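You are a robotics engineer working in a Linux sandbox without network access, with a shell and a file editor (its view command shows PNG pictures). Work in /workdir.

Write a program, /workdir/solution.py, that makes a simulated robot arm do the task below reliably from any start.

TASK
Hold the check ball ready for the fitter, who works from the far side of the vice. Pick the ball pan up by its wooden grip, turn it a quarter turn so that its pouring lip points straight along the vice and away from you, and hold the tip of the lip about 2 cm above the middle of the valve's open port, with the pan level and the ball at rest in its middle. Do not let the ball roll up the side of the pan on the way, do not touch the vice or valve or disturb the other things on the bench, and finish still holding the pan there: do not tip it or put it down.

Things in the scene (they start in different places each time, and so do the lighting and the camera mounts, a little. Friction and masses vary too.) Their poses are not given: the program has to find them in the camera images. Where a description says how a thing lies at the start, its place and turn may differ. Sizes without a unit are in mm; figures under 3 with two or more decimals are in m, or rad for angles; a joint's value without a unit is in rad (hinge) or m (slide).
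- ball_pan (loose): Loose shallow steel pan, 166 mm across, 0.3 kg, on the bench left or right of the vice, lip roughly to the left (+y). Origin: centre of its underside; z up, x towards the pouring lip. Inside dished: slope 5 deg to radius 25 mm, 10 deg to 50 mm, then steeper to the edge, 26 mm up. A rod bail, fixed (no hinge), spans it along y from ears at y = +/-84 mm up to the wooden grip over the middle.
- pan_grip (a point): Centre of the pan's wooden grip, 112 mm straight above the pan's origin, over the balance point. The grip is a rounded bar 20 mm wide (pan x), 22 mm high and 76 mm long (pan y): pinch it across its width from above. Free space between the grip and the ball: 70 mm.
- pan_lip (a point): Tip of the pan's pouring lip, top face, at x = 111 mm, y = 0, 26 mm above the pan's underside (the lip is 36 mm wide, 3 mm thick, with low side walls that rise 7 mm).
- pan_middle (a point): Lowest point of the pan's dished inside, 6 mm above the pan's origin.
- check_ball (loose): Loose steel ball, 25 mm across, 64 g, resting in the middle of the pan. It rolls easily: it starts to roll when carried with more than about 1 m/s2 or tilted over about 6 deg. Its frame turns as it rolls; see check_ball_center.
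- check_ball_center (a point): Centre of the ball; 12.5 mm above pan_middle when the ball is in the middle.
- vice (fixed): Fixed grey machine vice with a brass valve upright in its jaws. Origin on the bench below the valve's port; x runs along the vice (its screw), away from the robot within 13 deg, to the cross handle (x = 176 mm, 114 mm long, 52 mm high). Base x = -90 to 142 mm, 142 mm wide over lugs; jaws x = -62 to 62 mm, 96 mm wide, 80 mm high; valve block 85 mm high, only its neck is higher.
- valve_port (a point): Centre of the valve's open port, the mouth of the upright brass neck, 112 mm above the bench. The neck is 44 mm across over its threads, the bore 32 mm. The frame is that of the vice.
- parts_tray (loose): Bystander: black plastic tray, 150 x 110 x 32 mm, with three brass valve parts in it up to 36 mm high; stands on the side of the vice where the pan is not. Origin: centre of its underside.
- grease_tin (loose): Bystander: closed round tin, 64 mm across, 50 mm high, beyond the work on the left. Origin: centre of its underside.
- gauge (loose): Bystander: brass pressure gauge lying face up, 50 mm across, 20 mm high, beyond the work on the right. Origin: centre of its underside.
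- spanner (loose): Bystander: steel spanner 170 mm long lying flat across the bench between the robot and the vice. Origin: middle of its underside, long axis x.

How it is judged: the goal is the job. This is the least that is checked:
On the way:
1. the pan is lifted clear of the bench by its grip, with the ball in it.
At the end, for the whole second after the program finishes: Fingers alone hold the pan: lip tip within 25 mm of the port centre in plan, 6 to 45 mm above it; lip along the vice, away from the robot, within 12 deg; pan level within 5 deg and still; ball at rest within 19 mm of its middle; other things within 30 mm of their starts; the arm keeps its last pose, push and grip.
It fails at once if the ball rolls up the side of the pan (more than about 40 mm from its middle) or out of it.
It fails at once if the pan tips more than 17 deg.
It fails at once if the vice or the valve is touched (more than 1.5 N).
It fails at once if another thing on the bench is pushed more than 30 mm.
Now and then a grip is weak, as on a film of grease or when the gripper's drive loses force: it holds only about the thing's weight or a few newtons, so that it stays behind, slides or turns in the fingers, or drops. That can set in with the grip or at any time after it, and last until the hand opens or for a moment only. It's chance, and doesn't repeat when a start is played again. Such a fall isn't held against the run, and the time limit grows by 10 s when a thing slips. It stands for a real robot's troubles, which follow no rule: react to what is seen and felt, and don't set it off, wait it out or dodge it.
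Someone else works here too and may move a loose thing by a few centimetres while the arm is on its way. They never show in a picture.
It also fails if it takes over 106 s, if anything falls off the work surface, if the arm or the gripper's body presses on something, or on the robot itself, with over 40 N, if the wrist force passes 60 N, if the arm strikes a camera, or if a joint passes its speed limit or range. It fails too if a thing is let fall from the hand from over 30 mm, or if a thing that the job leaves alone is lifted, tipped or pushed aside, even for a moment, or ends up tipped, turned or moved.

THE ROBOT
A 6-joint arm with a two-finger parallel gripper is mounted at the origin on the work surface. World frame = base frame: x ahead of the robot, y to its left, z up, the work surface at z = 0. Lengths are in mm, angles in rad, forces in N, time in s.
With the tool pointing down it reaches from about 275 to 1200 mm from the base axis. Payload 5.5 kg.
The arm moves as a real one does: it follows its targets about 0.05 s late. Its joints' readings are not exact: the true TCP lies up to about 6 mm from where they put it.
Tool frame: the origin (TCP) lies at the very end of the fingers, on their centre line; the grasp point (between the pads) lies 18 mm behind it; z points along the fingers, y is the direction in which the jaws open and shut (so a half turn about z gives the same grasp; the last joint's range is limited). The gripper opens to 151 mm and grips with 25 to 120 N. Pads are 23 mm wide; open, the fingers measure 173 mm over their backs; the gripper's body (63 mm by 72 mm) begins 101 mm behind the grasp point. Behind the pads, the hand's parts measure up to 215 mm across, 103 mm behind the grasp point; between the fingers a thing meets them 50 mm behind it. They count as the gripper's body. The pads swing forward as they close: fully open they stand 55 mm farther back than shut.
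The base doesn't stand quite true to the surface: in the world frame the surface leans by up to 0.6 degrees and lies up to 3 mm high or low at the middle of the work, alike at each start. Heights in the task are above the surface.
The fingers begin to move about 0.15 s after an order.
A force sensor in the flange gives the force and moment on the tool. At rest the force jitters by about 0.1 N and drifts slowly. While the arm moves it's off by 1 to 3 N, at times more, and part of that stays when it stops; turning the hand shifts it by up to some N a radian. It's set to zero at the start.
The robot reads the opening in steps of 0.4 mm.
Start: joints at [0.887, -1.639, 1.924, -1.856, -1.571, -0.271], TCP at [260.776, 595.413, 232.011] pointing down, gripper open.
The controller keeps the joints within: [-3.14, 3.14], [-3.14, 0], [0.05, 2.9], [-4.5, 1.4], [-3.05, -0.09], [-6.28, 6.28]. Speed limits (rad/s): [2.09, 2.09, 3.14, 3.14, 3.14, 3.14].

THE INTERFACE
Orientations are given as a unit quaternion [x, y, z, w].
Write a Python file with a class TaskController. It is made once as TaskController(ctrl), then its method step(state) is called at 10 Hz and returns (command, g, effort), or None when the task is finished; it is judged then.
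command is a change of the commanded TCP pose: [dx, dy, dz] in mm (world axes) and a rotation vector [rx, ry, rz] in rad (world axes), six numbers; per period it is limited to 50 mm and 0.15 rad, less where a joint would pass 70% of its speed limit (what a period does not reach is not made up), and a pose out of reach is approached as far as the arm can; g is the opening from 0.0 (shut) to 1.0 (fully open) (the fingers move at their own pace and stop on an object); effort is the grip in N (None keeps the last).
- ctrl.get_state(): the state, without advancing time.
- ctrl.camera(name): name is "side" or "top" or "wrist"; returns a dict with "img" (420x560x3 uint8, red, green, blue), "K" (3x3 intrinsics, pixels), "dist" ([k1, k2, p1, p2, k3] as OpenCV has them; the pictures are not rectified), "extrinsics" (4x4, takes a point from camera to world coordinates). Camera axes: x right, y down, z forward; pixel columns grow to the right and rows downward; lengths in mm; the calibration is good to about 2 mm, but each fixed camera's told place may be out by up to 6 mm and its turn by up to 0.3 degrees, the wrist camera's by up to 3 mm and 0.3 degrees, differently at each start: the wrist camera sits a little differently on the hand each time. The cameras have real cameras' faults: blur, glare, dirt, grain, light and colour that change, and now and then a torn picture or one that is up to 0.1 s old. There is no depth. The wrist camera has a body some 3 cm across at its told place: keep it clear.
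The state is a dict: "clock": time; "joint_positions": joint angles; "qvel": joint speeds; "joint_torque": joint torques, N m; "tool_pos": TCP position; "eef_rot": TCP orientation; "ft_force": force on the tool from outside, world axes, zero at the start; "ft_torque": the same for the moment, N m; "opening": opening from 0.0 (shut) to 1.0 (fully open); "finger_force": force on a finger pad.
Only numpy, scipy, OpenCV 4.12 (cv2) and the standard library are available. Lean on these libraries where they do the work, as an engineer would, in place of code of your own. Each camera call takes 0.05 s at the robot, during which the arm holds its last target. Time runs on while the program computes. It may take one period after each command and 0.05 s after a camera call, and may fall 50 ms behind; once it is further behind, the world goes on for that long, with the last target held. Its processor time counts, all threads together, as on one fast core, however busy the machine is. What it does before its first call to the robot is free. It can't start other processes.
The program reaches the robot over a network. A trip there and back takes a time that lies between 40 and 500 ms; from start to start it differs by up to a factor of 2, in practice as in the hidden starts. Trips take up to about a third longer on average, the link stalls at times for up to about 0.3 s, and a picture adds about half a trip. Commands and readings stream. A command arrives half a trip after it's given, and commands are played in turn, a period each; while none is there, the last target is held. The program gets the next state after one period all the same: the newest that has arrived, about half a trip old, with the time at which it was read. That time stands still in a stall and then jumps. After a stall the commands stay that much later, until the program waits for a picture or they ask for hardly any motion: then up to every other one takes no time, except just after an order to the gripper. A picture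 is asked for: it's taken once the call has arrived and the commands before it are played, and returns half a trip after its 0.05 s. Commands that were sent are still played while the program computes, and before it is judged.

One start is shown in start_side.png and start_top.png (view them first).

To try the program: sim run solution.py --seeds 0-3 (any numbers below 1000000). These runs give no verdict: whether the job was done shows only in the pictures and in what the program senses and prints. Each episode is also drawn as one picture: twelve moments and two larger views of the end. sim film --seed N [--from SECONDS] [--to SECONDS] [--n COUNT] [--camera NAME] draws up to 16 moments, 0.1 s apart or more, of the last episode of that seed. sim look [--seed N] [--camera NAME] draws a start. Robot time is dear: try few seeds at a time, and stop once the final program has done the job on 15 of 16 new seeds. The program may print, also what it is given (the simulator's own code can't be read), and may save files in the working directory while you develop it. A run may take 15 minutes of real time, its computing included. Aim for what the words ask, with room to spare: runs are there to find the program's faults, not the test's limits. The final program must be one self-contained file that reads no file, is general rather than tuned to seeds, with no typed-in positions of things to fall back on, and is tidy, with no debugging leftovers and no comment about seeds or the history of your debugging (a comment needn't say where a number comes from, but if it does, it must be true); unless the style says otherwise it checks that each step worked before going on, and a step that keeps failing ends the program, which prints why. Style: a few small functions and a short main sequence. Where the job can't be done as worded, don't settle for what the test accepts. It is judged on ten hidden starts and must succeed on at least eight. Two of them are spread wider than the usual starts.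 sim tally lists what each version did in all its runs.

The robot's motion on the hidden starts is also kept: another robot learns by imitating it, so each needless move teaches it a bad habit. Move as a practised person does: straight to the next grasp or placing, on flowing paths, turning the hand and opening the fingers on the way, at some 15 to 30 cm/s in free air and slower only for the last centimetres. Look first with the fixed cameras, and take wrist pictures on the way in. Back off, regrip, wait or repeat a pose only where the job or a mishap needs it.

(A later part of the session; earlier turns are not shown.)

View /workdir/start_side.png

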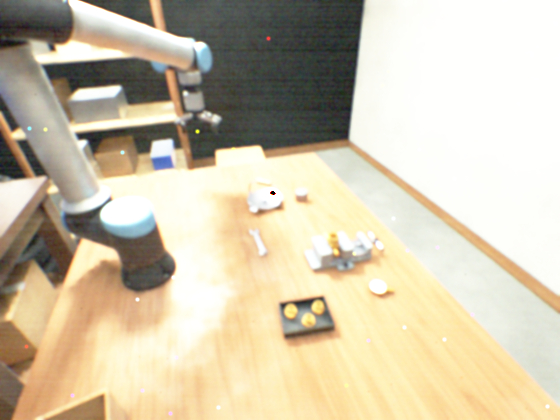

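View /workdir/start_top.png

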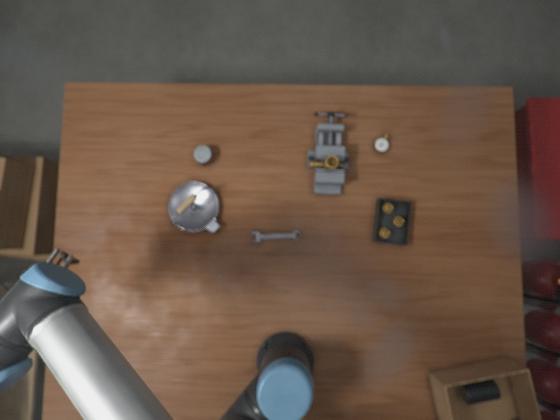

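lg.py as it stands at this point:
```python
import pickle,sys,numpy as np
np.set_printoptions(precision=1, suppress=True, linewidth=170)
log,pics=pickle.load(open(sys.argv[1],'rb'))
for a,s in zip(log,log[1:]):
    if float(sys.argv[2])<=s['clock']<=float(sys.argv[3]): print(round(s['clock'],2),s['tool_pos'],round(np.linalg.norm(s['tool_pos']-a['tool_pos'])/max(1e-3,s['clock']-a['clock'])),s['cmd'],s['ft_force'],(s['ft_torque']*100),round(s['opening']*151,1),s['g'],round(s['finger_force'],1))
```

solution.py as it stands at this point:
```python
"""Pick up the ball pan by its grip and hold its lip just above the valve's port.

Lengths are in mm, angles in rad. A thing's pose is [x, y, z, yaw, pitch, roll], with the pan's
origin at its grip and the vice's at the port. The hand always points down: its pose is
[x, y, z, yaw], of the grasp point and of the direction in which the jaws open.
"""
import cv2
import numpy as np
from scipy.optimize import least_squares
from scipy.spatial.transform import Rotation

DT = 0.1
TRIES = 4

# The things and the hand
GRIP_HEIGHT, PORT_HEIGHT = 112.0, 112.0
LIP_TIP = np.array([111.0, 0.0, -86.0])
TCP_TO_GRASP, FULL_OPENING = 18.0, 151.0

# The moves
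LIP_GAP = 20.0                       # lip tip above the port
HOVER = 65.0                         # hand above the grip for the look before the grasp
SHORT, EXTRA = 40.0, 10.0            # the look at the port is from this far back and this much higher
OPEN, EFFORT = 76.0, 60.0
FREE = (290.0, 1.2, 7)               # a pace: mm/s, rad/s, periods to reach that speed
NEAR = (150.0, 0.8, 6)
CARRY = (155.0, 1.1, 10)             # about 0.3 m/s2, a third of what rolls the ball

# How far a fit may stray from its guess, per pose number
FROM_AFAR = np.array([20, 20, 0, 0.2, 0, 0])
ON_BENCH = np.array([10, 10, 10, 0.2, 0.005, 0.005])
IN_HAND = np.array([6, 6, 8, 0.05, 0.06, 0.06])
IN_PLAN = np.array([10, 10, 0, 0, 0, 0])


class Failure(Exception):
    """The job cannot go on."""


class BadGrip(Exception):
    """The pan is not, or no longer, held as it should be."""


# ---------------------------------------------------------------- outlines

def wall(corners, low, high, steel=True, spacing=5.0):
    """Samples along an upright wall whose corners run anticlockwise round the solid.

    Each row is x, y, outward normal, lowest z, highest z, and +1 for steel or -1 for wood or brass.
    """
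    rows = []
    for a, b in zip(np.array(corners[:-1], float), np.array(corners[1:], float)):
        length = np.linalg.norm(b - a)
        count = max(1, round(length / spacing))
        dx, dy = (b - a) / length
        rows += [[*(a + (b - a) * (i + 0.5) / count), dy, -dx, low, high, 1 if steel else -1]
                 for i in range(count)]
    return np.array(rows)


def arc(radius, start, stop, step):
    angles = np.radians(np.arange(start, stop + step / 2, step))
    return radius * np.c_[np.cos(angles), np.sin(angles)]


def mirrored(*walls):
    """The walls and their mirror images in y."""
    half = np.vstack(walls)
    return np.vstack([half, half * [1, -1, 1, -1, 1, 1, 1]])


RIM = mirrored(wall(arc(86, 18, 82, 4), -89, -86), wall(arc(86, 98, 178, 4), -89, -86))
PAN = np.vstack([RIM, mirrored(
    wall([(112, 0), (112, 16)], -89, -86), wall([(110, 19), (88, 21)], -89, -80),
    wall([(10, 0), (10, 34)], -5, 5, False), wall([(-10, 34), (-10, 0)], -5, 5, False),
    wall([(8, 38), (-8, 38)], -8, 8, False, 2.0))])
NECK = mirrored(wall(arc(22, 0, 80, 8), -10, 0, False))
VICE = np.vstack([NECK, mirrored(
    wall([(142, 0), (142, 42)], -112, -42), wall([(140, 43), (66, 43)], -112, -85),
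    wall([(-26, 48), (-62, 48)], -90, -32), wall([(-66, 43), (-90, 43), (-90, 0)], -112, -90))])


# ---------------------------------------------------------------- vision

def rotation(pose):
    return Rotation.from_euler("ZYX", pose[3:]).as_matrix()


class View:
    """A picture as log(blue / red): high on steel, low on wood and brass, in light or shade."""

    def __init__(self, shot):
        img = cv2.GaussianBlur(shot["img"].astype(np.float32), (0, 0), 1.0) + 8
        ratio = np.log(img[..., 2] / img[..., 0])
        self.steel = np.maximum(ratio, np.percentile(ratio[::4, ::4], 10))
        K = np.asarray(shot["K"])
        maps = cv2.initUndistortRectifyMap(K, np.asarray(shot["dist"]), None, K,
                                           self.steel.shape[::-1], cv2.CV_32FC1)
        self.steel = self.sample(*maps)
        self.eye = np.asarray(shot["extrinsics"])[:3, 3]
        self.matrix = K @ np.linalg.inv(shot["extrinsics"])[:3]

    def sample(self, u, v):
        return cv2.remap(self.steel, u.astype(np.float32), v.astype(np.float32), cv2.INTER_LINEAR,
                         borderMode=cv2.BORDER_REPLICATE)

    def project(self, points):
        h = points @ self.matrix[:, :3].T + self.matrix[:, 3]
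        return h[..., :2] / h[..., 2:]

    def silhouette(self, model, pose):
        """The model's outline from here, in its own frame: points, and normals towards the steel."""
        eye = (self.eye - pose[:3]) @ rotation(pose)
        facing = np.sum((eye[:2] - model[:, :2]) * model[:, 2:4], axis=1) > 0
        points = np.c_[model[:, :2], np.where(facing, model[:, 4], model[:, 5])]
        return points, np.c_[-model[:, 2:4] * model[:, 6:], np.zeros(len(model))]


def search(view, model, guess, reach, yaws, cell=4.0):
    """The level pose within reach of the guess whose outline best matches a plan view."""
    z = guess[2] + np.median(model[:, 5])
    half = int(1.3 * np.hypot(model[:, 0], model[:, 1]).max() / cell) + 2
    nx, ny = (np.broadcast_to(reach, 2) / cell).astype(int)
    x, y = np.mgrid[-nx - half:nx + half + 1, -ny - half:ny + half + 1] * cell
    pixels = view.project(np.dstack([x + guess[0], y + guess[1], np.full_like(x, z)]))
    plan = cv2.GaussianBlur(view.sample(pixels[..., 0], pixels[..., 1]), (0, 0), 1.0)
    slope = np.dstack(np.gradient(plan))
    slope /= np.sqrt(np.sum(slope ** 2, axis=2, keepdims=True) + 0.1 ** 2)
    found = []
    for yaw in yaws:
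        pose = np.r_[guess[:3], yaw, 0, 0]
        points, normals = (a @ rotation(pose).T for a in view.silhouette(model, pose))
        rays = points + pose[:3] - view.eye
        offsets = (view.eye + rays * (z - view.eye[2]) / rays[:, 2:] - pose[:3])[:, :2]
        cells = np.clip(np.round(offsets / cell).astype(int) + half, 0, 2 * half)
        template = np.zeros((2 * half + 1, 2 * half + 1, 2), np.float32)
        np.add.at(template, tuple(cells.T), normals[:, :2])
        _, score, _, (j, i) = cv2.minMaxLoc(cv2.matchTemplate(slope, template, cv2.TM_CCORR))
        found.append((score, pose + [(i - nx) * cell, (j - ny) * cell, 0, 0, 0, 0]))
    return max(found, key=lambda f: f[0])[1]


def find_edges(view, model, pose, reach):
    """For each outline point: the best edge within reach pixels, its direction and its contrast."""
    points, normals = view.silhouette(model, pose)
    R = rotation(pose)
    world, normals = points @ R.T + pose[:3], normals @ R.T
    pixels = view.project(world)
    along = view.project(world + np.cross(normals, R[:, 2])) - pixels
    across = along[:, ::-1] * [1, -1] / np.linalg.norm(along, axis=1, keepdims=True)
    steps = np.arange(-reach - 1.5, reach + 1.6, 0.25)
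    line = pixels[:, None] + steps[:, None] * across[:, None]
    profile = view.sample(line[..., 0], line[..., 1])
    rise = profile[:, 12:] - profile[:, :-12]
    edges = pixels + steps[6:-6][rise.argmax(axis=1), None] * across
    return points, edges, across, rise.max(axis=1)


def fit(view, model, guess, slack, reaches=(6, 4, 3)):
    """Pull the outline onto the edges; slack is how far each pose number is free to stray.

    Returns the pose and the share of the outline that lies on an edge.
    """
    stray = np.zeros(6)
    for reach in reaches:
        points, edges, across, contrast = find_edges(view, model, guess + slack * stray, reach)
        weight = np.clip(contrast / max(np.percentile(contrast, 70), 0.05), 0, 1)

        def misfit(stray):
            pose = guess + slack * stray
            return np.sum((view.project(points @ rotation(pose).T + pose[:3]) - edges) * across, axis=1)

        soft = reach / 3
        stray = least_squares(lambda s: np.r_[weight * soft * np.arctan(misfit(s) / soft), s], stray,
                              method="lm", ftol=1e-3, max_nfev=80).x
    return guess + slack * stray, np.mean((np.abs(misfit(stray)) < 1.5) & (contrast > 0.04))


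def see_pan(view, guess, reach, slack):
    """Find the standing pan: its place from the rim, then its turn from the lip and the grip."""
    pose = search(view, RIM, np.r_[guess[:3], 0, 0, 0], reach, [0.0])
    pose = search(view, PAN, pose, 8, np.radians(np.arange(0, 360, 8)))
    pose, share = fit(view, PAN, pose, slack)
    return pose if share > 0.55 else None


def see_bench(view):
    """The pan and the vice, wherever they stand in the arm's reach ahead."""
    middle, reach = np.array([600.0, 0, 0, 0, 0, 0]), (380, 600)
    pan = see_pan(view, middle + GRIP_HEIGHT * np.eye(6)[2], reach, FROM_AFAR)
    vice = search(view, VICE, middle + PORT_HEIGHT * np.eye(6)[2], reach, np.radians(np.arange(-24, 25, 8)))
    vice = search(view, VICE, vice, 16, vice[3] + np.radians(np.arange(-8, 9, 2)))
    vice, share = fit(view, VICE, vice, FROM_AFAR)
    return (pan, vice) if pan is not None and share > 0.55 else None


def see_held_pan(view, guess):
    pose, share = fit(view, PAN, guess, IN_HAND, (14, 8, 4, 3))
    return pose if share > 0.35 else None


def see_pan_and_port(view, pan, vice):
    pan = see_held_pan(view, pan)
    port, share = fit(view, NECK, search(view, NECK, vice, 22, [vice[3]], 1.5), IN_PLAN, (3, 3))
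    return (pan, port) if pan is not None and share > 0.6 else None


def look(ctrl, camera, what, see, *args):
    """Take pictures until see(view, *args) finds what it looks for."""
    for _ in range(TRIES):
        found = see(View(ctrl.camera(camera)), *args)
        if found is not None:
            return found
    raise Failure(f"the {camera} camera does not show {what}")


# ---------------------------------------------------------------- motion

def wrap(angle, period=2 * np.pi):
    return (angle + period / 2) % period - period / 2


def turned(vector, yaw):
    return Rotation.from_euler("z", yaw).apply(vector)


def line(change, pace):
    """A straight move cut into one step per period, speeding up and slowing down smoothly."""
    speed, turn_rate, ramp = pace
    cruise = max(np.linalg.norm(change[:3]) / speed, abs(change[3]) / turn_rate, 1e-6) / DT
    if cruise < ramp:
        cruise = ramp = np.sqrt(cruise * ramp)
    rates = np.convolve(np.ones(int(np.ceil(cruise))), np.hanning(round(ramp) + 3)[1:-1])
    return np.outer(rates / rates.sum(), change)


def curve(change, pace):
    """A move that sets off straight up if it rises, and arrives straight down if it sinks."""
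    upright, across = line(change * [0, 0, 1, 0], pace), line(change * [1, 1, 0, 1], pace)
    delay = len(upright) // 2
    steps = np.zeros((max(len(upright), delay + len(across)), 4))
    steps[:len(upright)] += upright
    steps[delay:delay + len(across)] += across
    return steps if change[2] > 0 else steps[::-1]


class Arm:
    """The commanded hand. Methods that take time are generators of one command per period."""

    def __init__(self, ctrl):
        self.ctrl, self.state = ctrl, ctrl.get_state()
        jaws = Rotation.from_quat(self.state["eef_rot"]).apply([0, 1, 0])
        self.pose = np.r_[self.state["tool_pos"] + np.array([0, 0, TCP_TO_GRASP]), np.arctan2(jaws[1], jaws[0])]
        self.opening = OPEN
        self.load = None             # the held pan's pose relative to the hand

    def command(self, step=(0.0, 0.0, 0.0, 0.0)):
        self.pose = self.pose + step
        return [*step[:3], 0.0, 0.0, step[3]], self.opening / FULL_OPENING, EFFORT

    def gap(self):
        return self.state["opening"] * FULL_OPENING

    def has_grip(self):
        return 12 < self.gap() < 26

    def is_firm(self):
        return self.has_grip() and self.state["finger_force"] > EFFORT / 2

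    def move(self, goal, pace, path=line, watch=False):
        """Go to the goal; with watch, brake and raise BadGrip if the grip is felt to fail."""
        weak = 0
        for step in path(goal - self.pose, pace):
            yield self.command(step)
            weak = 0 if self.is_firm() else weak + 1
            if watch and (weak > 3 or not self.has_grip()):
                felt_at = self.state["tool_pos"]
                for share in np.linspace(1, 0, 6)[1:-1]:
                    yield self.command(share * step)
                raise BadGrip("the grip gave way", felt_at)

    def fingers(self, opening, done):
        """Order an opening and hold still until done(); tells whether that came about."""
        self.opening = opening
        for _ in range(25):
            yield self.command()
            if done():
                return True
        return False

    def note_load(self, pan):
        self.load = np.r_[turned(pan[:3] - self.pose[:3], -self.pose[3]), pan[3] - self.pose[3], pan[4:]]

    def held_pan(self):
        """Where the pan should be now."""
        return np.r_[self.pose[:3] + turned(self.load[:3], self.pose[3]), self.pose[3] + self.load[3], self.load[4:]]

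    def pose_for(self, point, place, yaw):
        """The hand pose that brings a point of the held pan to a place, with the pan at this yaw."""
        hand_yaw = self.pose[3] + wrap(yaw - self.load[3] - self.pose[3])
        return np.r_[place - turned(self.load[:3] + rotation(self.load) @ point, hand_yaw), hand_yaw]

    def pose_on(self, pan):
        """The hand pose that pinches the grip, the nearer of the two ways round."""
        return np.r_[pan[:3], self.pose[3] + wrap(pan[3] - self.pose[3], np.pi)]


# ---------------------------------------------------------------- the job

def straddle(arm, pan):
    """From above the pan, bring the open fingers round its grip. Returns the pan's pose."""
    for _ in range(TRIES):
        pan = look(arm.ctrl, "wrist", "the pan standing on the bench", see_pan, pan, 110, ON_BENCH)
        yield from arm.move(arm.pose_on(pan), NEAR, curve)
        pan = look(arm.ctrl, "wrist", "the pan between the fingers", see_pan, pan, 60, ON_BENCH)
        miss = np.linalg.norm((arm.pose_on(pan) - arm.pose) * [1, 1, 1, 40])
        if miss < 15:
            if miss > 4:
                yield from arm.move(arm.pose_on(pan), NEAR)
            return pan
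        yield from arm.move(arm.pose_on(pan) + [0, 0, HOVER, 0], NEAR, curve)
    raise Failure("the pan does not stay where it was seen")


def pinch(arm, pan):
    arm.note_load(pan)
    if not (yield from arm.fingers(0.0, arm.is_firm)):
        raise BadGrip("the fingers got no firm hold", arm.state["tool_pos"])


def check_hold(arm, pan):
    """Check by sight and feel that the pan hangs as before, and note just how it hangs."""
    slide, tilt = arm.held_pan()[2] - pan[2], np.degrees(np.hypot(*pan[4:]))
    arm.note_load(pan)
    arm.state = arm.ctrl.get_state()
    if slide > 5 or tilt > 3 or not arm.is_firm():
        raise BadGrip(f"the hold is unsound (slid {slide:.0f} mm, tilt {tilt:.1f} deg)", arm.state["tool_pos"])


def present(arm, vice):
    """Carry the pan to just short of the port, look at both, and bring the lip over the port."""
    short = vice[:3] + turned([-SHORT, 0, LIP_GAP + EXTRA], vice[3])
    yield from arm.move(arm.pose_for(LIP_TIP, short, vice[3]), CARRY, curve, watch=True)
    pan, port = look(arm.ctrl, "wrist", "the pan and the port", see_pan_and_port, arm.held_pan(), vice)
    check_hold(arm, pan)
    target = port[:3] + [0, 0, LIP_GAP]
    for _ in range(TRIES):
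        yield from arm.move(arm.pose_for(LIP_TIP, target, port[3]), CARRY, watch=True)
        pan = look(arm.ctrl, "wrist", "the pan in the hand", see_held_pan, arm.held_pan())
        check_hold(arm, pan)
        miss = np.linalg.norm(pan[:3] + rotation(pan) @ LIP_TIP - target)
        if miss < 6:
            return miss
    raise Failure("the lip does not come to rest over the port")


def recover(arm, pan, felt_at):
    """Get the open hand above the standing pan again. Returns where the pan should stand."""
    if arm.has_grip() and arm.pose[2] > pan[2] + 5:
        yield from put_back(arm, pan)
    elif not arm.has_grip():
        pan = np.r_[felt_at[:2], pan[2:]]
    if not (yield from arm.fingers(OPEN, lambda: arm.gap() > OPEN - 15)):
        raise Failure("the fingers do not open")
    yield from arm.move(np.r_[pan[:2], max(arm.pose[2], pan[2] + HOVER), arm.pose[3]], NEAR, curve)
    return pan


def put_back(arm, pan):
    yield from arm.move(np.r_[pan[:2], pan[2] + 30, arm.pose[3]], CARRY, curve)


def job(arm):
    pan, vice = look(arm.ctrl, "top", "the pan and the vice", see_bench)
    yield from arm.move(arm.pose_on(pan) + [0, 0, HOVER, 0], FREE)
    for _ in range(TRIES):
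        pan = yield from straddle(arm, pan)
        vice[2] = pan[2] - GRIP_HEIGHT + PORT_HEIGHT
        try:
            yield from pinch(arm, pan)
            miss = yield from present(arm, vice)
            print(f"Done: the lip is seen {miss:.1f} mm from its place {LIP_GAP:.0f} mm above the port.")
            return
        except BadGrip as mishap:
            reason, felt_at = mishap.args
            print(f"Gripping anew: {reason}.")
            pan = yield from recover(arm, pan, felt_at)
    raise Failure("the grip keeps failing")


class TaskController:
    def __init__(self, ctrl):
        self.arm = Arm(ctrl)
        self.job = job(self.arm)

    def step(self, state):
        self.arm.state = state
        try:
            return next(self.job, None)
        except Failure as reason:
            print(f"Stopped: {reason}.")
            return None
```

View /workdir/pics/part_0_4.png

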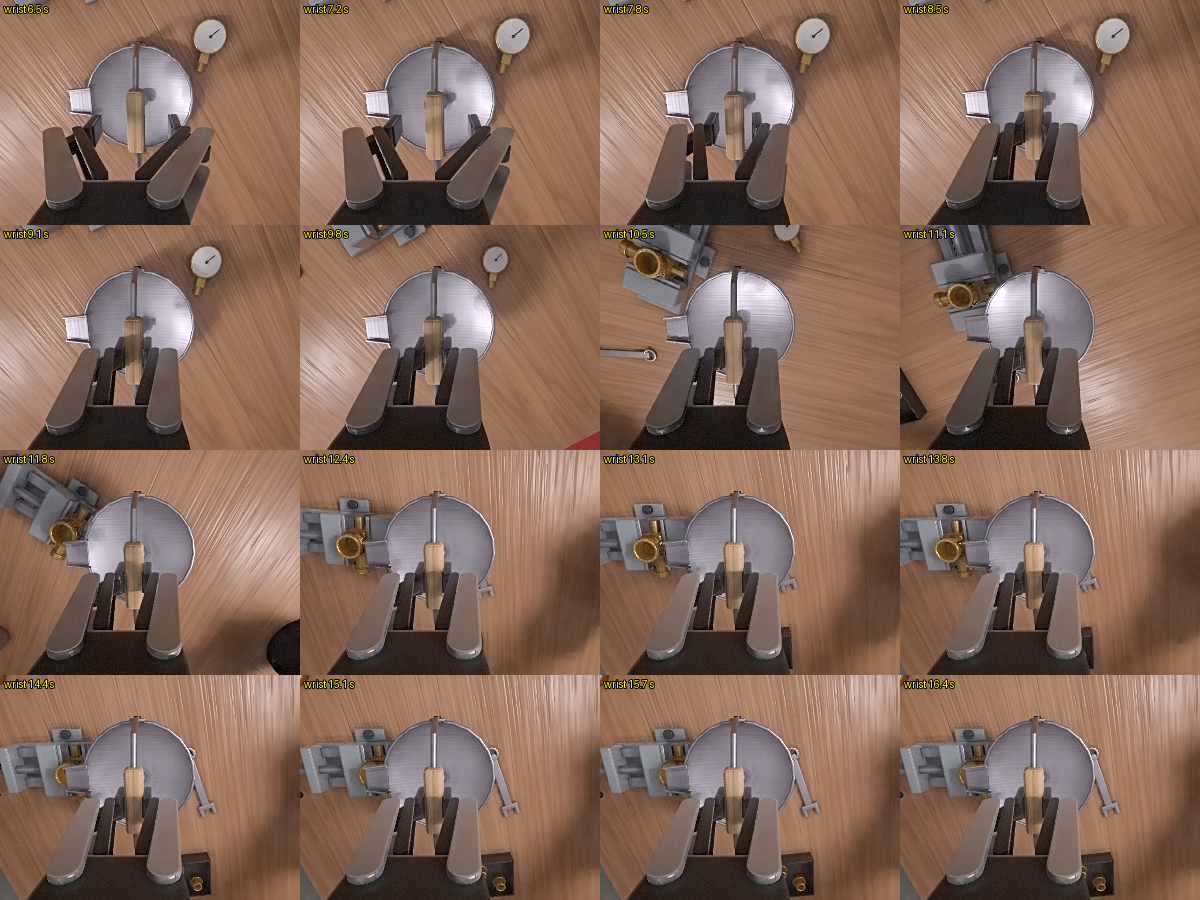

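```bash
cd /workdir; python3 - <<'E'
s=open('solution.py').read()
a=s.index('    def move(self'); b=s.index('    def note_load')
s=s[:a]+'''    def move(self, goal, pace, path=line, sound=None):
        """Go to the goal; brake and raise BadGrip if sound() stays false on the way."""
        doubt = 0
        for step in path(goal - self.pose, pace):
            yield self.command(step)
            doubt = 0 if sound is None or sound() else doubt + 1
            if doubt > 2:
                for share in np.linspace(1, 0, 7)[1:-1]:
                    yield self.command(share * step)
                raise BadGrip("the grip gave way")

    def fingers(self, opening, done):
        """Order an opening and hold still until done(); tells whether that came about."""
        self.opening = opening
        for _ in range(18):
            yield self.command()
            if done():
                return True
        return False

'''+s[b:]
s=s.replace('''        self.load = None             # the held pan's pose relative to the hand
''','''        self.load = None             # the held pan's pose relative to the hand
        self.last_held = None        # where the fingers last felt the grip

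    def feel(self, state):
        self.state = state
        if self.has_grip():
            self.last_held = state["tool_pos"]
''')
a=s.index('def straddle')
s=s[:a]+'''def straddle(arm, pan):
    """Bring the open fingers round the grip, following the pan if it has moved. Returns its pose."""
    for _ in range(2 * TRIES):
        pan = look(arm.ctrl, "wrist", "the pan standing on the bench", see_pan, pan, 110, ON_BENCH)
        goal = arm.pose_on(pan)
        miss = np.linalg.norm((goal - arm.pose) * [1, 1, 1, 40])
        if miss < 15:
            if miss > 4:
                yield from arm.move(goal, NEAR)
            return pan
        if arm.pose[2] < goal[2] + HOVER / 2:
            goal[2] += HOVER
        yield from arm.move(goal, NEAR, curve)
    raise Failure("the pan does not stay where it was seen")


def pinch(arm, pan):
    arm.note_load(pan)
    if not (yield from arm.fingers(0.0, arm.is_firm)):
        raise BadGrip("the fingers got no firm hold")


def check_hold(arm, pan):
    """Check by sight and feel that the pan hangs as before, and note just how it hangs."""
    slide, tilt = arm.held_pan()[2] - pan[2], np.degrees(np.hypot(*pan[4:]))
    arm.note_load(pan)
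    arm.feel(arm.ctrl.get_state())
    if slide > 5 or tilt > 3 or not arm.is_firm():
        raise BadGrip(f"the hold is unsound (slid {slide:.0f} mm, tilt {tilt:.1f} deg)")


def look_at_load(arm, what, see, *args):
    """A wrist look that expects the pan in the hand."""
    try:
        return look(arm.ctrl, "wrist", what, see, arm.held_pan(), *args)
    except Failure:
        arm.feel(arm.ctrl.get_state())
        if arm.has_grip():
            raise
        raise BadGrip("the pan has left the hand") from None


def present(arm, vice):
    """Carry the pan to just short of the port, look at both, and bring the lip over the port."""
    short = vice[:3] + turned([-SHORT, 0, LIP_GAP + EXTRA], vice[3])
    yield from arm.move(arm.pose_for(LIP_TIP, short, vice[3]), CARRY, curve, arm.is_firm)
    pan, port = look_at_load(arm, "the pan and the port", see_pan_and_port, vice)
    check_hold(arm, pan)
    target = port[:3] + [0, 0, LIP_GAP]
    for _ in range(TRIES):
        yield from arm.move(arm.pose_for(LIP_TIP, target, port[3]), CARRY, line, arm.is_firm)
        pan = look_at_load(arm, "the pan in the hand", see_held_pan)
        check_hold(arm, pan)
        miss = np.linalg.norm(pan[:3] + rotation(pan) @ LIP_TIP - target)
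        if miss < 6:
            return miss
    raise Failure("the lip does not come to rest over the port")


def put_back(arm, stand):
    """Stand the held pan where it was picked up, allowing for how it now hangs."""
    grip = np.zeros(3)
    if np.linalg.norm(arm.pose[:2] - stand[:2]) > 60:
        yield from arm.move(arm.pose + [0, 0, CLEAR, 0], NEAR, line, arm.has_grip)
    above = arm.pose_for(grip, stand[:3] + [0, 0, CLEAR], stand[3])
    yield from arm.move(np.r_[above[:2], min(above[2], arm.pose[2]), above[3]], CARRY, curve, arm.has_grip)
    arm.note_load(look_at_load(arm, "the pan in the hand", see_held_pan))
    yield from arm.move(arm.pose_for(grip, stand[:3] + [0, 0, 2], stand[3]), CARRY)


def recover(arm, pan):
    """Get the pan standing and the open hand at it or above it. Returns where the pan should be."""
    if arm.has_grip() and arm.pose[2] > pan[2] + 5:
        with suppress(BadGrip):
            yield from put_back(arm, pan)
    if not arm.has_grip():
        pan = np.r_[arm.last_held[:2], pan[2:]]
        arm.opening = OPEN
        yield from arm.move(np.r_[pan[:2], max(arm.pose[2], pan[2] + HOVER), arm.pose[3]], NEAR, curve)
    if not (yield from arm.fingers(OPEN, lambda: arm.gap() > OPEN - 5)):
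        raise Failure("the fingers do not open")
    return pan


def job(arm):
    pan, vice = look(arm.ctrl, "top", "the pan and the vice", see_bench)
    yield from arm.move(arm.pose_on(pan) + [0, 0, HOVER, 0], FREE)
    for _ in range(TRIES):
        pan = yield from straddle(arm, pan)
        vice[2] = pan[2] - GRIP_HEIGHT + PORT_HEIGHT
        try:
            yield from pinch(arm, pan)
            miss = yield from present(arm, vice)
            print(f"Done: the lip is seen {miss:.1f} mm from its place {LIP_GAP:.0f} mm above the port.")
            return
        except BadGrip as reason:
            print(f"Gripping anew: {reason}.")
            pan = yield from recover(arm, pan)
    raise Failure("the grip keeps failing")


class TaskController:
    def __init__(self, ctrl):
        self.arm = Arm(ctrl)
        self.job = job(self.arm)

    def step(self, state):
        self.arm.feel(state)
        try:
            return next(self.job, None)
        except Failure as reason:
            print(f"Stopped: {reason}.")
            return None
'''
s=s.replace('import cv2\n','from contextlib import suppress\n\nimport cv2\n',1)
s=s.replace('OPEN, EFFORT =','CLEAR = 25.0                         # room left for a pan that has slid down in the fingers\nOPEN, EFFORT =')
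s=s.replace("        self.last_held = None        # where the fingers last felt the grip","        self.last_held = self.pose   # where the fingers last felt the grip")
open('solution.py','w').write(s)
E
cat > inj_stall.py <<'E'

def present(arm, vice):
    yield from arm.move(arm.pose+[0,0,130,0],CARRY)
    d=np.r_[turned([260,0,0],arm.pose[3]),0]; d*=-np.sign(d[0])
    for i,st in enumerate(line(d,CARRY)):
        if i==12:
            print('stall',arm.state['clock'])
            for _ in range(3): yield arm.command()
        yield arm.command(st)
    print('end',arm.state['clock'])
    for _ in range(25): yield arm.command()
    return 0
E
cat solution.py hook.py inj_stall.py > dev.py; sim run dev.py --seeds 14-14
```

```text
seed 14: ran (14.94 s, 0.12 s of it while the program computed)
  peaks (forces smoothed over 0.04 s; joint_speed as a share of its limit): {'wrist_N': 8.45, 'joint_speed': 0.23}
  printed:
      t=0.0 pan [595.8 290.7 112.  179.9   0.    0. ] d=[-0.2 -1.3  0. ] q=1.00
      t=0.0 vice [560.3  61.7 112.    7.9   0.    0. ] d=[ 0.3 -2.3  0. ] q=0.81
      t=2.8 pan [598.8 287.  113.  181.1   0.1  -0.2] d=[-1.1  0.3  1. ] q=0.89
      t=4.4 pan [598.6 286.9 113.  181.3   0.1  -0.2] d=[-0.2 -0.1  0.1] q=0.77
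    stall 8.9917
    end 10.7917
    Done: the lip is seen 0.0 mm from its place 20 mm above the port.
    /workdir/data/r_1799221582131792616.pk
seed 14 drawn, picture: /workdir/pics/film_8_14.png
1 run
```

```bash
cd /workdir; sim film --seed 14 --from 9.3 --to 12.3 --n 16 --camera wrist; python3 lg.py data/r_1799221582131792616.pk 8.5 14
```

```bash
cd /workdir; cp $(ls -t pics/part* | head -1) m.png
```

View /workdir/m.png

```text
picture: /workdir/pics/part_1_14.png
8.58 [591.6 286.8 225. ] 39 [551.9 286.1 243.    0. ] [ 1.4 -0.1 -0.8] [ -3.7 -15.4  -1.1] 0.0 0.0 0.0
8.66 [587.  286.8 225. ] 61 [537.5 285.8 243.    0. ] [0.7 0.1 0.1] [ 0.9 -4.3  0.4] 0.0 0.0 0.0
8.79 [575.4 286.5 224.9] 87 [522.3 285.6 243.    0. ] [ 1.  -0.  -0.2] [  0.  -12.7  -0.6] 0.0 0.0 0.0
8.89 [564.  286.3 225. ] 114 [507.  285.3 243.    0. ] [ 1.1 -0.1 -0.2] [ -1.3 -10.7   0.2] 0.0 0.0 0.0
8.99 [550.7 286.1 225. ] 133 [491.8 285.  243.    0. ] [ 1.3  0.  -0.3] [-1.  -6.4  0.2] 0.0 0.0 0.0
9.09 [536.2 285.8 225. ] 145 [491.8 285.  243.    0. ] [ 0.6  0.7 -0.7] [-1.8 -3.   0.6] 0.0 0.0 0.0
9.19 [521.  285.5 225. ] 151 [491.8 285.  243.    0. ] [ 0.4  0.2 -0.2] [-0.3 -1.1  0.6] 0.0 0.0 0.0
9.29 [505.7 285.3 225. ] 153 [491.8 285.  243.    0. ] [-0.1  0.7  0.4] [-0.8  0.4  0.2] 0.0 0.0 0.0
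9.39 [492.3 285.1 225.1] 134 [476.5 284.7 243.    0. ] [-4.3  0.1 -0.6] [ 3.1 75.2  0.2] -0.0 0.0 0.0
9.49 [491.5 285.  225.1] 8 [461.2 284.4 243.    0. ] [ 0.4  0.1 -0.1] [-1.1 -0.8  0.3] -0.0 0.0 0.0
9.59 [491.7 285.  225. ] 2 [445.9 284.1 243.    0. ] [ 0.3  0.2 -0.2] [-0.6 -0.9  0.2] 0.0 0.0 0.0
9.68 [490.6 284.9 225. ] 12 [430.6 283.8 243.    0. ] [ 6.4 -0.4 -0.3] [ -10.3 -101.    -0.4] 0.0 0.0 0.0
9.78 [476.7 284.6 224.9] 139 [415.3 283.6 243.    0. ] [ 0.  -0.4 -0.8] [-0.5 -1.8  0.2] 0.0 0.0 0.0
9.88 [461.2 284.4 225. ] 155 [400.2 283.3 243.    0. ] [-0.3  0.3 -0.8] [-0.4 -0.5 -1. ] -0.0 0.0 0.0
9.97 [447.1 284.2 225. ] 153 [385.7 283.  243.    0. ] [ 0.2  0.6 -0.3] [-1.  -1.3 -1. ] 0.0 0.0 0.0
10.08 [430.5 283.8 225. ] 153 [372.5 282.8 243.    0. ] [ 0.8 -0.2 -0.4] [-1.  -1.2 -0.2] 0.0 0.0 0.0
10.18 [416.5 283.6 225. ] 153 [361.2 282.5 243.    0. ] [ 0.5  0.  -0.5] [-0.8  0.6 -0.7] -0.0 0.0 0.0
10.28 [400.2 283.3 225. ] 151 [352.3 282.4 243.    0. ] [ 0.   0.4 -0.4] [-0.6  2.7  1. ] -0.0 0.0 0.0
10.38 [386.9 283.  225. ] 145 [345.9 282.3 243.    0. ] [-0.6  0.5 -0.1] [-0.5  8.2 -0.7] -0.0 0.0 0.0
10.49 [371.5 282.8 225. ] 132 [341.9 282.2 243.    0. ] [-0.2 -0.5 -0.3] [-1.1  7.5  0.4] -0.0 0.0 0.0
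10.57 [363.  282.6 225. ] 114 [339.8 282.1 243.    0. ] [-0.1  0.4  0.2] [-1.9 13.7  0. ] -0.0 0.0 0.0
10.67 [353.7 282.4 225. ] 93 [339.  282.1 243.    0. ] [-0.7  0.1 -0.2] [-2.4 14.4 -0.4] -0.0 0.0 0.0
10.79 [345.6 282.3 225. ] 65 [338.8 282.1 243.    0. ] [-0.1  0.3 -0.1] [-0.4  9.3 -1.2] -0.0 0.0 0.0
10.89 [341.7 282.2 225. ] 38 [338.8 282.1 243.    0. ] [0.1 0.3 0.1] [-0.1  9.1 -0.6] -0.0 0.0 0.0
10.99 [339.8 282.2 225. ] 20 [338.8 282.1 243.    0. ] [ 0.5  0.6 -0.2] [ 0.4  4.4 -0.8] -0.0 0.0 0.0
11.09 [339.  282.1 225. ] 8 [338.8 282.1 243.    0. ] [ 0.4  0.4 -0.3] [ 0.9  2.5 -0.5] -0.0 0.0 0.0
11.18 [338.8 282.1 225. ] 2 [338.8 282.1 243.    0. ] [ 0.   0.2 -0.1] [0.8 0.  0. ] -0.0 0.0 0.0
11.3 [338.8 282.1 225. ] 0 [338.8 282.1 243.    0. ] [ 0.5  0.1 -0.2] [-0.8 -1.1 -0.2] 0.0 0.0 0.0
11.38 [338.8 282.1 225. ] 0 [338.8 282.1 243.    0. ] [ 0.5  0.3 -0.3] [ 0.2 -0.1 -0.2] -0.0 0.0 0.0
11.47 [338.8 282.1 225. ] 0 [338.8 282.1 243.    0. ] [ 0.4  0.3 -0.5] [-0.5 -1.2  1. ] 0.0 0.0 0.0
11.57 [338.8 282.1 225. ] 0 [338.8 282.1 243.    0. ] [ 0.2  0.1 -0. ] [-1.4 -0.7  0.2] 0.0 0.0 0.0
11.68 [338.8 282.1 225. ] 0 [338.8 282.1 243.    0. ] [ 0.4  0.3 -0.2] [-0.9 -0.1 -0.2] -0.0 0.0 0.0
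11.78 [338.8 282.1 225. ] 0 [338.8 282.1 243.    0. ] [ 0.4 -0.1 -0.3] [-0.  -1.  -0.3] -0.0 0.0 0.0
11.88 [338.8 282.1 225. ] 0 [338.8 282.1 243.    0. ] [ 0.2  0.4 -0.2] [-0.  -0.2  0.6] 0.0 0.0 0.0
11.99 [338.8 282.1 225. ] 0 [338.8 282.1 243.    0. ] [ 0.3  0.1 -0.4] [-0.1 -1.1 -0.5] 0.0 0.0 0.0
12.08 [338.8 282.1 225. ] 0 [338.8 282.1 243.    0. ] [ 0.2 -0.  -0.4] [-0.7  0.1  0.6] 0.0 0.0 0.0
12.18 [338.8 282.1 225. ] 0 [338.8 282.1 243.    0. ] [ 0.2  0.3 -0.3] [-0.1 -0.5 -0.7] -0.0 0.0 0.0
12.28 [338.8 282.1 225. ] 0 [338.8 282.1 243.    0. ] [ 0.1  0.3 -0.6] [-0.5 -1.5  0.5] 0.0 0.0 0.0
12.39 [338.8 282.1 225. ] 0 [338.8 282.1 243.    0. ] [ 0.2  0.3 -0.3] [-1.3 -0.8  0.1] 0.0 0.0 0.0
12.48 [338.8 282.1 225. ] 0 [338.8 282.1 243.    0. ] [ 0.3  0.2 -0.2] [-1.2 -0.9  0.3] 0.0 0.0 0.0
12.57 [338.8 282.1 225. ] 0 [338.8 282.1 243.    0. ] [ 0.2  0.  -0.4] [ 1.1 -0.5 -1.5] 0.0 0.0 0.0
12.69 [338.8 282.1 225. ] 0 [338.8 282.1 243.    0. ] [ 0.2  0.  -0.2] [-0.5 -0.5 -0.4] 0.0 0.0 0.0
12.77 [338.8 282.1 225. ] 0 [338.8 282.1 243.    0. ] [ 0.2  0.1 -0.2] [ 0.4 -0.3  0.1] 0.0 0.0 0.0
12.89 [338.8 282.1 225. ] 0 [338.8 282.1 243.    0. ] [ 0.3  0.3 -0.4] [-0.2 -0.8 -0.1] 0.0 0.0 0.0
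12.94 [338.8 282.1 225. ] 0 [338.8 282.1 243.    0. ] [ 0.3  0.3 -0.2] [ 0.5 -0.7 -0.1] -0.0 0.0 0.0
13.05 [338.8 282.1 225. ] 0 [338.8 282.1 243.    0. ] [ 0.4  0.2 -0.2] [-0.7 -1.5 -0.3] 0.0 0.0 0.0
13.19 [338.8 282.1 225. ] 0 [338.8 282.1 243.    0. ] [ 0.3  0.1 -0.4] [-1.2 -1.9 -0.5] 0.0 0.0 0.0
13.29 [338.8 282.1 225. ] 0 [338.8 282.1 243.    0. ] [ 0.4  0.3 -0. ] [-1.6 -0.4 -0.6] 0.0 0.0 0.0
```

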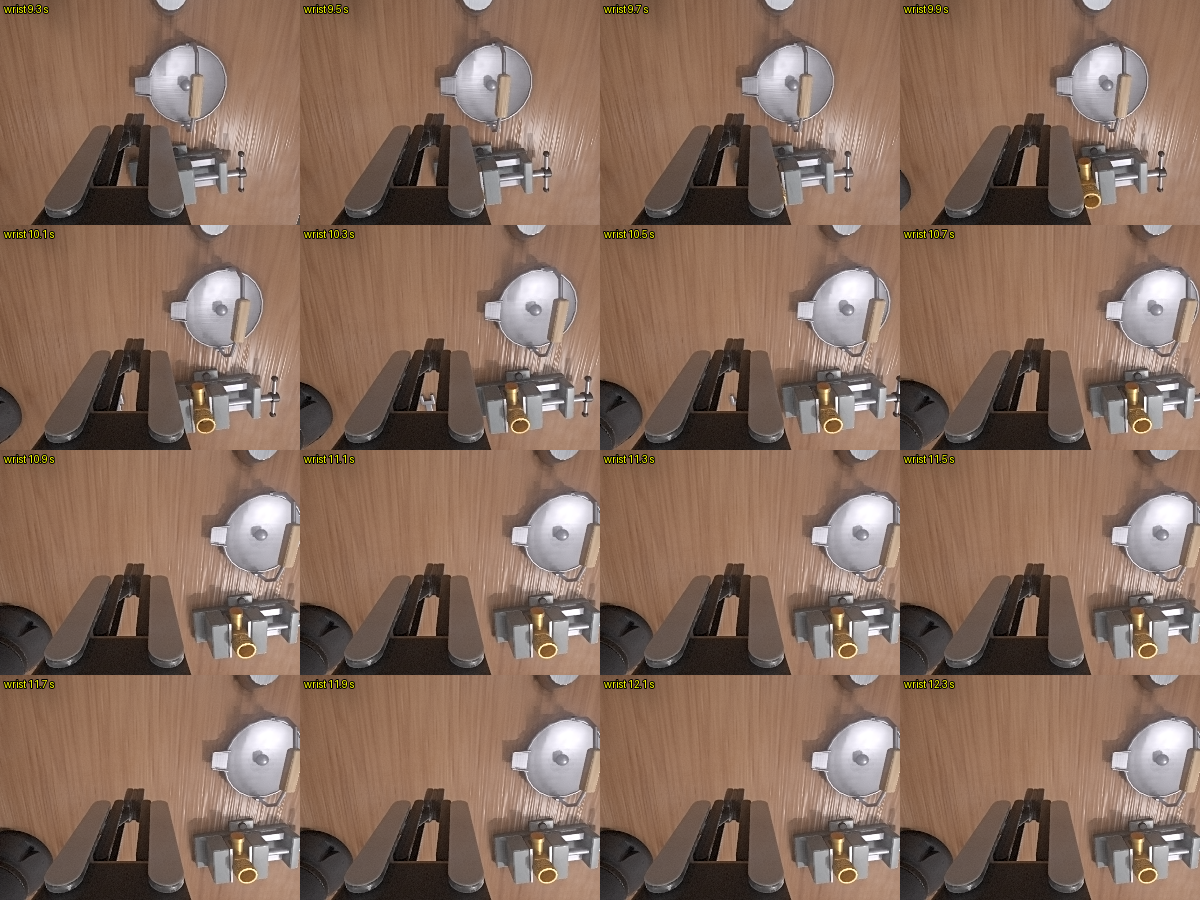

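```bash
cd /workdir; python3 lg.py data/r_1799221582131792616.pk 5 8.2; sim run dev.py --seeds 14-14
```

```text
5.07 [598.8 287.   95. ] 19 [598.8 287.  113.    0. ] [ 0.3  0.4 -0. ] [-0.2 -1.3 -0.7] 76.1 0.0 0.0
5.2 [598.8 287.   95. ] 0 [598.8 287.  113.    0. ] [ 0.1  0.2 -0. ] [-2.  -0.3 -1.3] 76.1 0.0 0.0
5.29 [598.8 287.   95. ] 0 [598.8 287.  113.    0. ] [ 0.4  0.2 -0.1] [-0.  -0.5  0.3] 76.1 0.0 0.0
5.39 [598.8 287.   95. ] 0 [598.8 287.  113.    0. ] [0.3 0.2 0.1] [-2.1 -0.  -0.4] 76.1 0.0 0.0
5.49 [598.8 287.   95. ] 0 [598.8 287.  113.    0. ] [ 0.4  0.4 -0.1] [ 0.7 -1.5  0.5] 69.8 0.0 0.0
5.6 [598.8 287.   95. ] 0 [598.8 287.  113.    0. ] [ 0.3  0.1 -0.2] [-0.3 -1.5  0.4] 52.2 0.0 0.0
5.68 [598.8 287.   95. ] 0 [598.8 287.  113.    0. ] [ 0.1  0.2 -0.2] [-0.2 -1.2 -0. ] 39.1 0.0 0.0
5.78 [598.8 287.   95. ] 0 [598.8 287.  113.    0. ] [ 0.5  0.1 -0.2] [-0.5  0.2 -0.6] 24.3 0.0 0.0
5.86 [599.3 287.1  95.4] 8 [598.8 287.  113.    0. ] [1.1 0.2 2.6] [  3.9 -25.6  -0.3] 17.6 0.0 61.3
5.99 [599.3 287.1  95.4] 0 [598.8 287.  113.2   0. ] [0.5 0.3 4. ] [  2.8 -17.1   0.4] 17.6 0.0 61.4
6.08 [599.3 287.1  95.4] 0 [598.8 287.  114.1   0. ] [ 1.2  0.2 -1.3] [  3.7 -34.9   0.8] 18.3 0.0 47.7
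6.18 [599.  287.   95.1] 4 [598.8 287.  116.3   0. ] [1.  0.1 0.3] [  4.9 -38.2  -0.4] 19.7 0.0 6.0
6.28 [599.  287.   95.1] 0 [598.8 287.  120.5   0. ] [ 1.   0.5 -0. ] [  4.9 -39.1  -0.2] 19.7 0.0 5.6
6.39 [598.8 287.   95.3] 2 [598.8 287.  127.    0. ] [ 0.8 -0.1 -0.9] [  1.  -33.    0.6] 19.7 0.0 5.6
6.47 [598.8 287.   96. ] 9 [598.8 287.  135.8   0. ] [ 0.9  0.1 -1.3] [  0.9 -36.6   0.1] 19.7 0.0 5.5
6.58 [598.7 287.   98.6] 22 [598.8 287.  146.6   0. ] [ 1.   0.1 -1.3] [ -0.6 -33.3   0.6] 19.7 0.0 5.1
6.67 [598.7 287.  102.5] 43 [598.8 287.  158.7   0. ] [ 0.9  0.8 -1.4] [ -1.  -30.1  -1.4] 19.7 0.0 4.6
6.79 [598.7 287.  110.3] 67 [598.8 287.  171.5   0. ] [ 0.9  0.3 -2.5] [  0.1 -30.6  -0.3] 19.7 0.0 5.1
6.88 [598.7 287.  118.6] 91 [598.8 287.  184.5   0. ] [ 0.6  0.  -2. ] [ -1.2 -26.9  -0.6] 19.7 0.0 5.6
6.97 [598.7 287.  127.6] 108 [598.8 287.  197.3   0. ] [-0.2  0.7 -0.7] [-1.2  0.2 -0.7] 13.0 0.0 0.0
7.08 [598.8 287.  140.7] 121 [598.8 287.  209.4   0. ] [-0.   0.  -0.9] [ 0.9 -1.  -0.5] 0.0 0.0 0.0
7.18 [598.8 287.  154.6] 128 [598.8 287.  220.2   0. ] [ 0.6 -0.5 -0.5] [-0.6 -1.1  0.8] 0.0 0.0 0.0
7.29 [598.8 287.  168.7] 130 [598.8 287.  229.    0. ] [ 0.5  0.1 -0.1] [-0.1 -2.1 -0.3] -0.0 0.0 0.0
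7.39 [598.8 287.  181.4] 127 [598.8 287.  235.5   0. ] [ 0.1  0.2 -0.2] [ 0.9 -3.5  0.7] 0.0 0.0 0.0
7.49 [598.9 287.  193.3] 119 [598.8 287.  239.7   0. ] [0.4 0.1 0.5] [ 0.6 -2.5  0.2] 0.0 0.0 0.0
7.58 [598.9 287.  202.2] 106 [598.8 287.  241.9   0. ] [0.1 0.6 0.2] [ 0.5 -1.3 -1.4] 0.0 0.0 0.0
7.69 [598.9 287.  212.3] 86 [598.8 287.  242.8   0. ] [ 0.8  0.4 -0.1] [-0.6 -3.9 -0. ] 0.0 0.0 0.0
7.78 [598.9 287.  218. ] 62 [598.8 287.  243.    0. ] [0.  0.  0.6] [ 1.  -1.1  0.2] 0.0 0.0 0.0
7.89 [598.9 287.  222.1] 38 [598.6 287.  243.    0. ] [0.2 0.3 0.4] [-0.1 -1.4 -0.1] 0.0 0.0 0.0
7.98 [598.9 287.  223.9] 20 [597.8 287.  243.    0. ] [0.7 0.3 0.1] [-0.2 -0.4 -0.2] -0.0 0.0 0.0
8.08 [598.9 287.  224.8] 9 [595.7 286.9 243.    0. ] [0.4 0.4 0.1] [-0.  -0.7  0.3] 0.0 0.0 0.0
8.16 [598.8 287.  225. ] 2 [591.7 286.9 243.    0. ] [ 0.4  0.5 -0.2] [-1.3 -0.1  0.6] 0.0 0.0 0.0
seed 14: ran (14.96 s, 0.16 s of it while the program computed)
  peaks (forces smoothed over 0.04 s; joint_speed as a share of its limit): {'wrist_N': 8.35, 'joint_speed': 0.23}
  printed:
      t=0.0 pan [595.8 290.7 112.  179.9   0.    0. ] d=[-0.2 -1.3  0. ] q=1.00
      t=0.0 vice [560.3  61.7 112.    7.9   0.    0. ] d=[ 0.3 -2.3  0. ] q=0.81
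      t=2.8 pan [598.8 286.9 112.9 181.    0.1  -0.3] d=[-1.1  0.2  0.9] q=0.90
      t=4.4 pan [598.6 287.  113.  181.3   0.1  -0.2] d=[-0.2  0.1  0.1] q=0.76
    stall 9.0167
    end 10.8167
    Done: the lip is seen 0.0 mm from its place 20 mm above the port.
    /workdir/data/r_1799221631965113100.pk
seed 14 drawn, picture: /workdir/pics/film_9_14.png
1 run
```

```bash
cd /workdir; cp $(sim film --seed 14 --from 9.3 --to 12.3 --n 16 --camera wrist | awk '{print $2}') m.png; python3 lg.py data/r_1799221631965113100.pk 9 14 | cut -c1-150
```

View /workdir/m.png

```text
9.02 [549.3 285.9 224.6] 135 [491.7 285.  242.9   0. ] [ 1.   0.9 -3.1] [-2.  -8.5  0.4] 17.6 0.0 60.6
9.12 [534.6 285.7 224.6] 146 [491.7 285.  242.9   0. ] [-0.1  0.2 -4. ] [-1.3 -6.   0.4] 17.6 0.0 60.6
9.22 [519.5 285.4 224.6] 152 [491.7 285.  242.9   0. ] [ 0.3 -0.1 -3.2] [-1.5 -2.2  0.2] 17.6 0.0 60.6
9.32 [504.2 285.2 224.6] 153 [491.7 285.  242.9   0. ] [-0.   0.3 -3.7] [-1.3 -1.  -1. ] 17.6 0.0 60.6
9.42 [491.6 285.  224.6] 126 [476.4 284.7 242.9   0. ] [-3.9  0.1 -3.6] [ 1.8 82.9  0.2] 17.6 0.0 60.6
9.52 [491.2 285.  224.7] 3 [461.1 284.4 242.9   0. ] [ 0.4 -0.1 -3.1] [-1.3 -1.1 -1. ] 17.6 0.0 60.6
9.61 [491.4 284.9 224.6] 2 [445.9 284.2 242.9   0. ] [ 0.2  0.2 -3. ] [-0.7 -1.1  0.7] 17.6 0.0 60.6
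9.71 [489.7 284.8 224.6] 17 [430.6 283.9 242.9   0. ] [ 5.5 -0.1 -3.3] [  -8.9 -109.8    0.8] 17.6 0.0 60.6
9.81 [475.2 284.6 224.5] 146 [415.3 283.6 242.9   0. ] [ 0.4  0.2 -3.5] [-0.7 -2.2  0.1] 17.6 0.0 60.6
9.91 [459.6 284.4 224.6] 155 [400.2 283.4 242.9   0. ] [-0.8  0.5 -3.8] [-2.4 -3.4 -0.8] 17.6 0.0 60.6
9.99 [446.9 284.1 224.6] 153 [385.7 283.1 242.9   0. ] [ 0.6 -0.1 -3.8] [-1.2 -4.1 -0. ] 17.6 0.0 60.6
10.11 [429.  283.8 224.6] 153 [372.5 282.9 242.9   0. ] [ 0.8 -0.2 -2.8] [-2.3 -3.1 -0.2] 17.6 0.0 60.6
10.22 [412.5 283.5 224.6] 153 [361.2 282.7 242.9   0. ] [ 0.2  0.6 -3.2] [-2.9 -1.7 -1.2] 17.6 0.0 60.6
10.31 [398.7 283.3 224.6] 151 [352.2 282.5 242.9   0. ] [ 0.4  0.6 -4. ] [-2.   2.8 -0.7] 17.6 0.0 60.6
10.4 [385.5 283.1 224.7] 144 [345.9 282.4 242.9   0. ] [-0.3 -0.3 -2.9] [-1.6  9.5  0.1] 17.6 0.0 60.6
10.5 [372.3 282.8 224.6] 132 [341.9 282.3 242.9   0. ] [-0.7 -0.2 -3.1] [-1.8 16.2 -0.8] 17.6 0.0 60.6
10.62 [359.4 282.6 224.6] 111 [339.8 282.3 242.9   0. ] [-0.2 -0.1 -2.9] [-1.5 10.6  1.5] 17.6 0.0 60.6
10.69 [352.8 282.5 224.6] 88 [339.  282.3 242.9   0. ] [-1.2 -0.2 -3.3] [-1.1 25.6 -0.2] 17.6 0.0 60.6
10.82 [344.9 282.3 224.6] 63 [338.8 282.3 242.9   0. ] [ 0.   0.1 -3.4] [-2.8  9.6 -1.2] 17.6 0.0 60.6
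10.92 [341.3 282.3 224.6] 37 [338.8 282.3 242.9   0. ] [ 0.2  0.5 -2.7] [-2.8  8.1 -0.5] 17.6 0.0 60.6
11.02 [339.4 282.2 224.6] 18 [338.8 282.3 242.9   0. ] [ 0.4  0.5 -3.1] [-2.8  4.3 -0.5] 17.6 0.0 60.6
11.12 [338.7 282.2 224.6] 7 [338.8 282.3 242.9   0. ] [ 0.3  0.2 -3.3] [-0.2  3.7 -0.8] 17.6 0.0 60.6
11.22 [338.6 282.2 224.6] 1 [338.8 282.3 242.9   0. ] [ 0.1  0.1 -3.3] [-0.7 -2.3 -0.5] 17.6 0.0 60.6
11.32 [338.6 282.2 224.6] 0 [338.8 282.3 242.9   0. ] [-0.1  0.2 -3.3] [-0.6 -2.1 -0.3] 17.6 0.0 60.6
11.41 [338.6 282.2 224.6] 0 [338.8 282.3 242.9   0. ] [ 0.3  0.3 -3.4] [-2.5 -4.3 -0.1] 17.6 0.0 60.6
11.49 [338.6 282.2 224.6] 0 [338.8 282.3 242.9   0. ] [ 0.3  0.1 -3.3] [-3.  -2.5 -0.5] 17.6 0.0 60.6
11.62 [338.6 282.2 224.6] 0 [338.8 282.3 242.9   0. ] [ 0.3  0.  -3.3] [-2.6 -2.  -0.1] 17.6 0.0 60.6
11.71 [338.6 282.2 224.6] 0 [338.8 282.3 242.9   0. ] [ 0.1  0.2 -3.3] [-0.2 -1.7  0.9] 17.6 0.0 60.6
11.8 [338.6 282.2 224.6] 0 [338.8 282.3 242.9   0. ] [ 0.2  0.3 -3.3] [ 1.1 -2.  -0.7] 17.6 0.0 60.6
11.92 [338.6 282.2 224.6] 0 [338.8 282.3 242.9   0. ] [ 0.2  0.2 -3.4] [-2.6 -2.5 -0.8] 17.6 0.0 60.6
12.02 [338.6 282.2 224.6] 0 [338.8 282.3 242.9   0. ] [ 0.1  0.  -3.5] [-1.7 -2.3 -0.2] 17.6 0.0 60.6
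12.12 [338.6 282.2 224.6] 0 [338.8 282.3 242.9   0. ] [ 0.2  0.4 -3.4] [-0.1 -2.5  0.2] 17.6 0.0 60.6
12.19 [338.6 282.2 224.6] 0 [338.8 282.3 242.9   0. ] [ 0.3  0.4 -3.5] [ 0.8 -1.3 -0.1] 17.6 0.0 60.6
12.3 [338.6 282.2 224.6] 0 [338.8 282.3 242.9   0. ] [ 0.4  0.2 -3.3] [-2.9 -2.6  0.1] 17.6 0.0 60.6
12.42 [338.6 282.2 224.6] 0 [338.8 282.3 242.9   0. ] [ 0.2  0.2 -3.3] [ 1.4 -2.  -0.2] 17.6 0.0 60.6
12.51 [338.6 282.2 224.6] 0 [338.8 282.3 242.9   0. ] [ 0.2  0.3 -3.5] [-0.1 -3.3 -0. ] 17.6 0.0 60.6
12.6 [338.6 282.2 224.6] 0 [338.8 282.3 242.9   0. ] [ 0.3  0.1 -3.3] [-2.  -2.7  1. ] 17.6 0.0 60.6
12.71 [338.6 282.2 224.6] 0 [338.8 282.3 242.9   0. ] [ 0.2  0.2 -3.6] [ 0.1 -3.  -0.6] 17.6 0.0 60.6
12.8 [338.6 282.2 224.6] 0 [338.8 282.3 242.9   0. ] [ 0.3  0.3 -3.6] [-3.4 -2.3 -0.2] 17.6 0.0 60.6
12.92 [338.6 282.2 224.6] 0 [338.8 282.3 242.9   0. ] [ 0.1  0.2 -3.2] [ 1.7 -2.3 -1.1] 17.6 0.0 60.6
12.96 [338.6 282.2 224.6] 0 [338.8 282.3 242.9   0. ] [ 0.3  0.2 -3.5] [-1.5 -2.3 -0.3] 17.6 0.0 60.6
13.07 [338.6 282.2 224.6] 0 [338.8 282.3 242.9   0. ] [ 0.2  0.2 -3.5] [-2.4 -3.1  0.6] 17.6 0.0 60.6
13.22 [338.6 282.2 224.6] 0 [338.8 282.3 242.9   0. ] [ 0.1  0.3 -3.3] [-2.3 -1.6 -0.7] 17.6 0.0 60.6
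13.32 [338.6 282.2 224.6] 0 [338.8 282.3 242.9   0. ] [-0.   0.4 -3.3] [-1.4 -2.4 -0.4] 17.6 0.0 60.6
```

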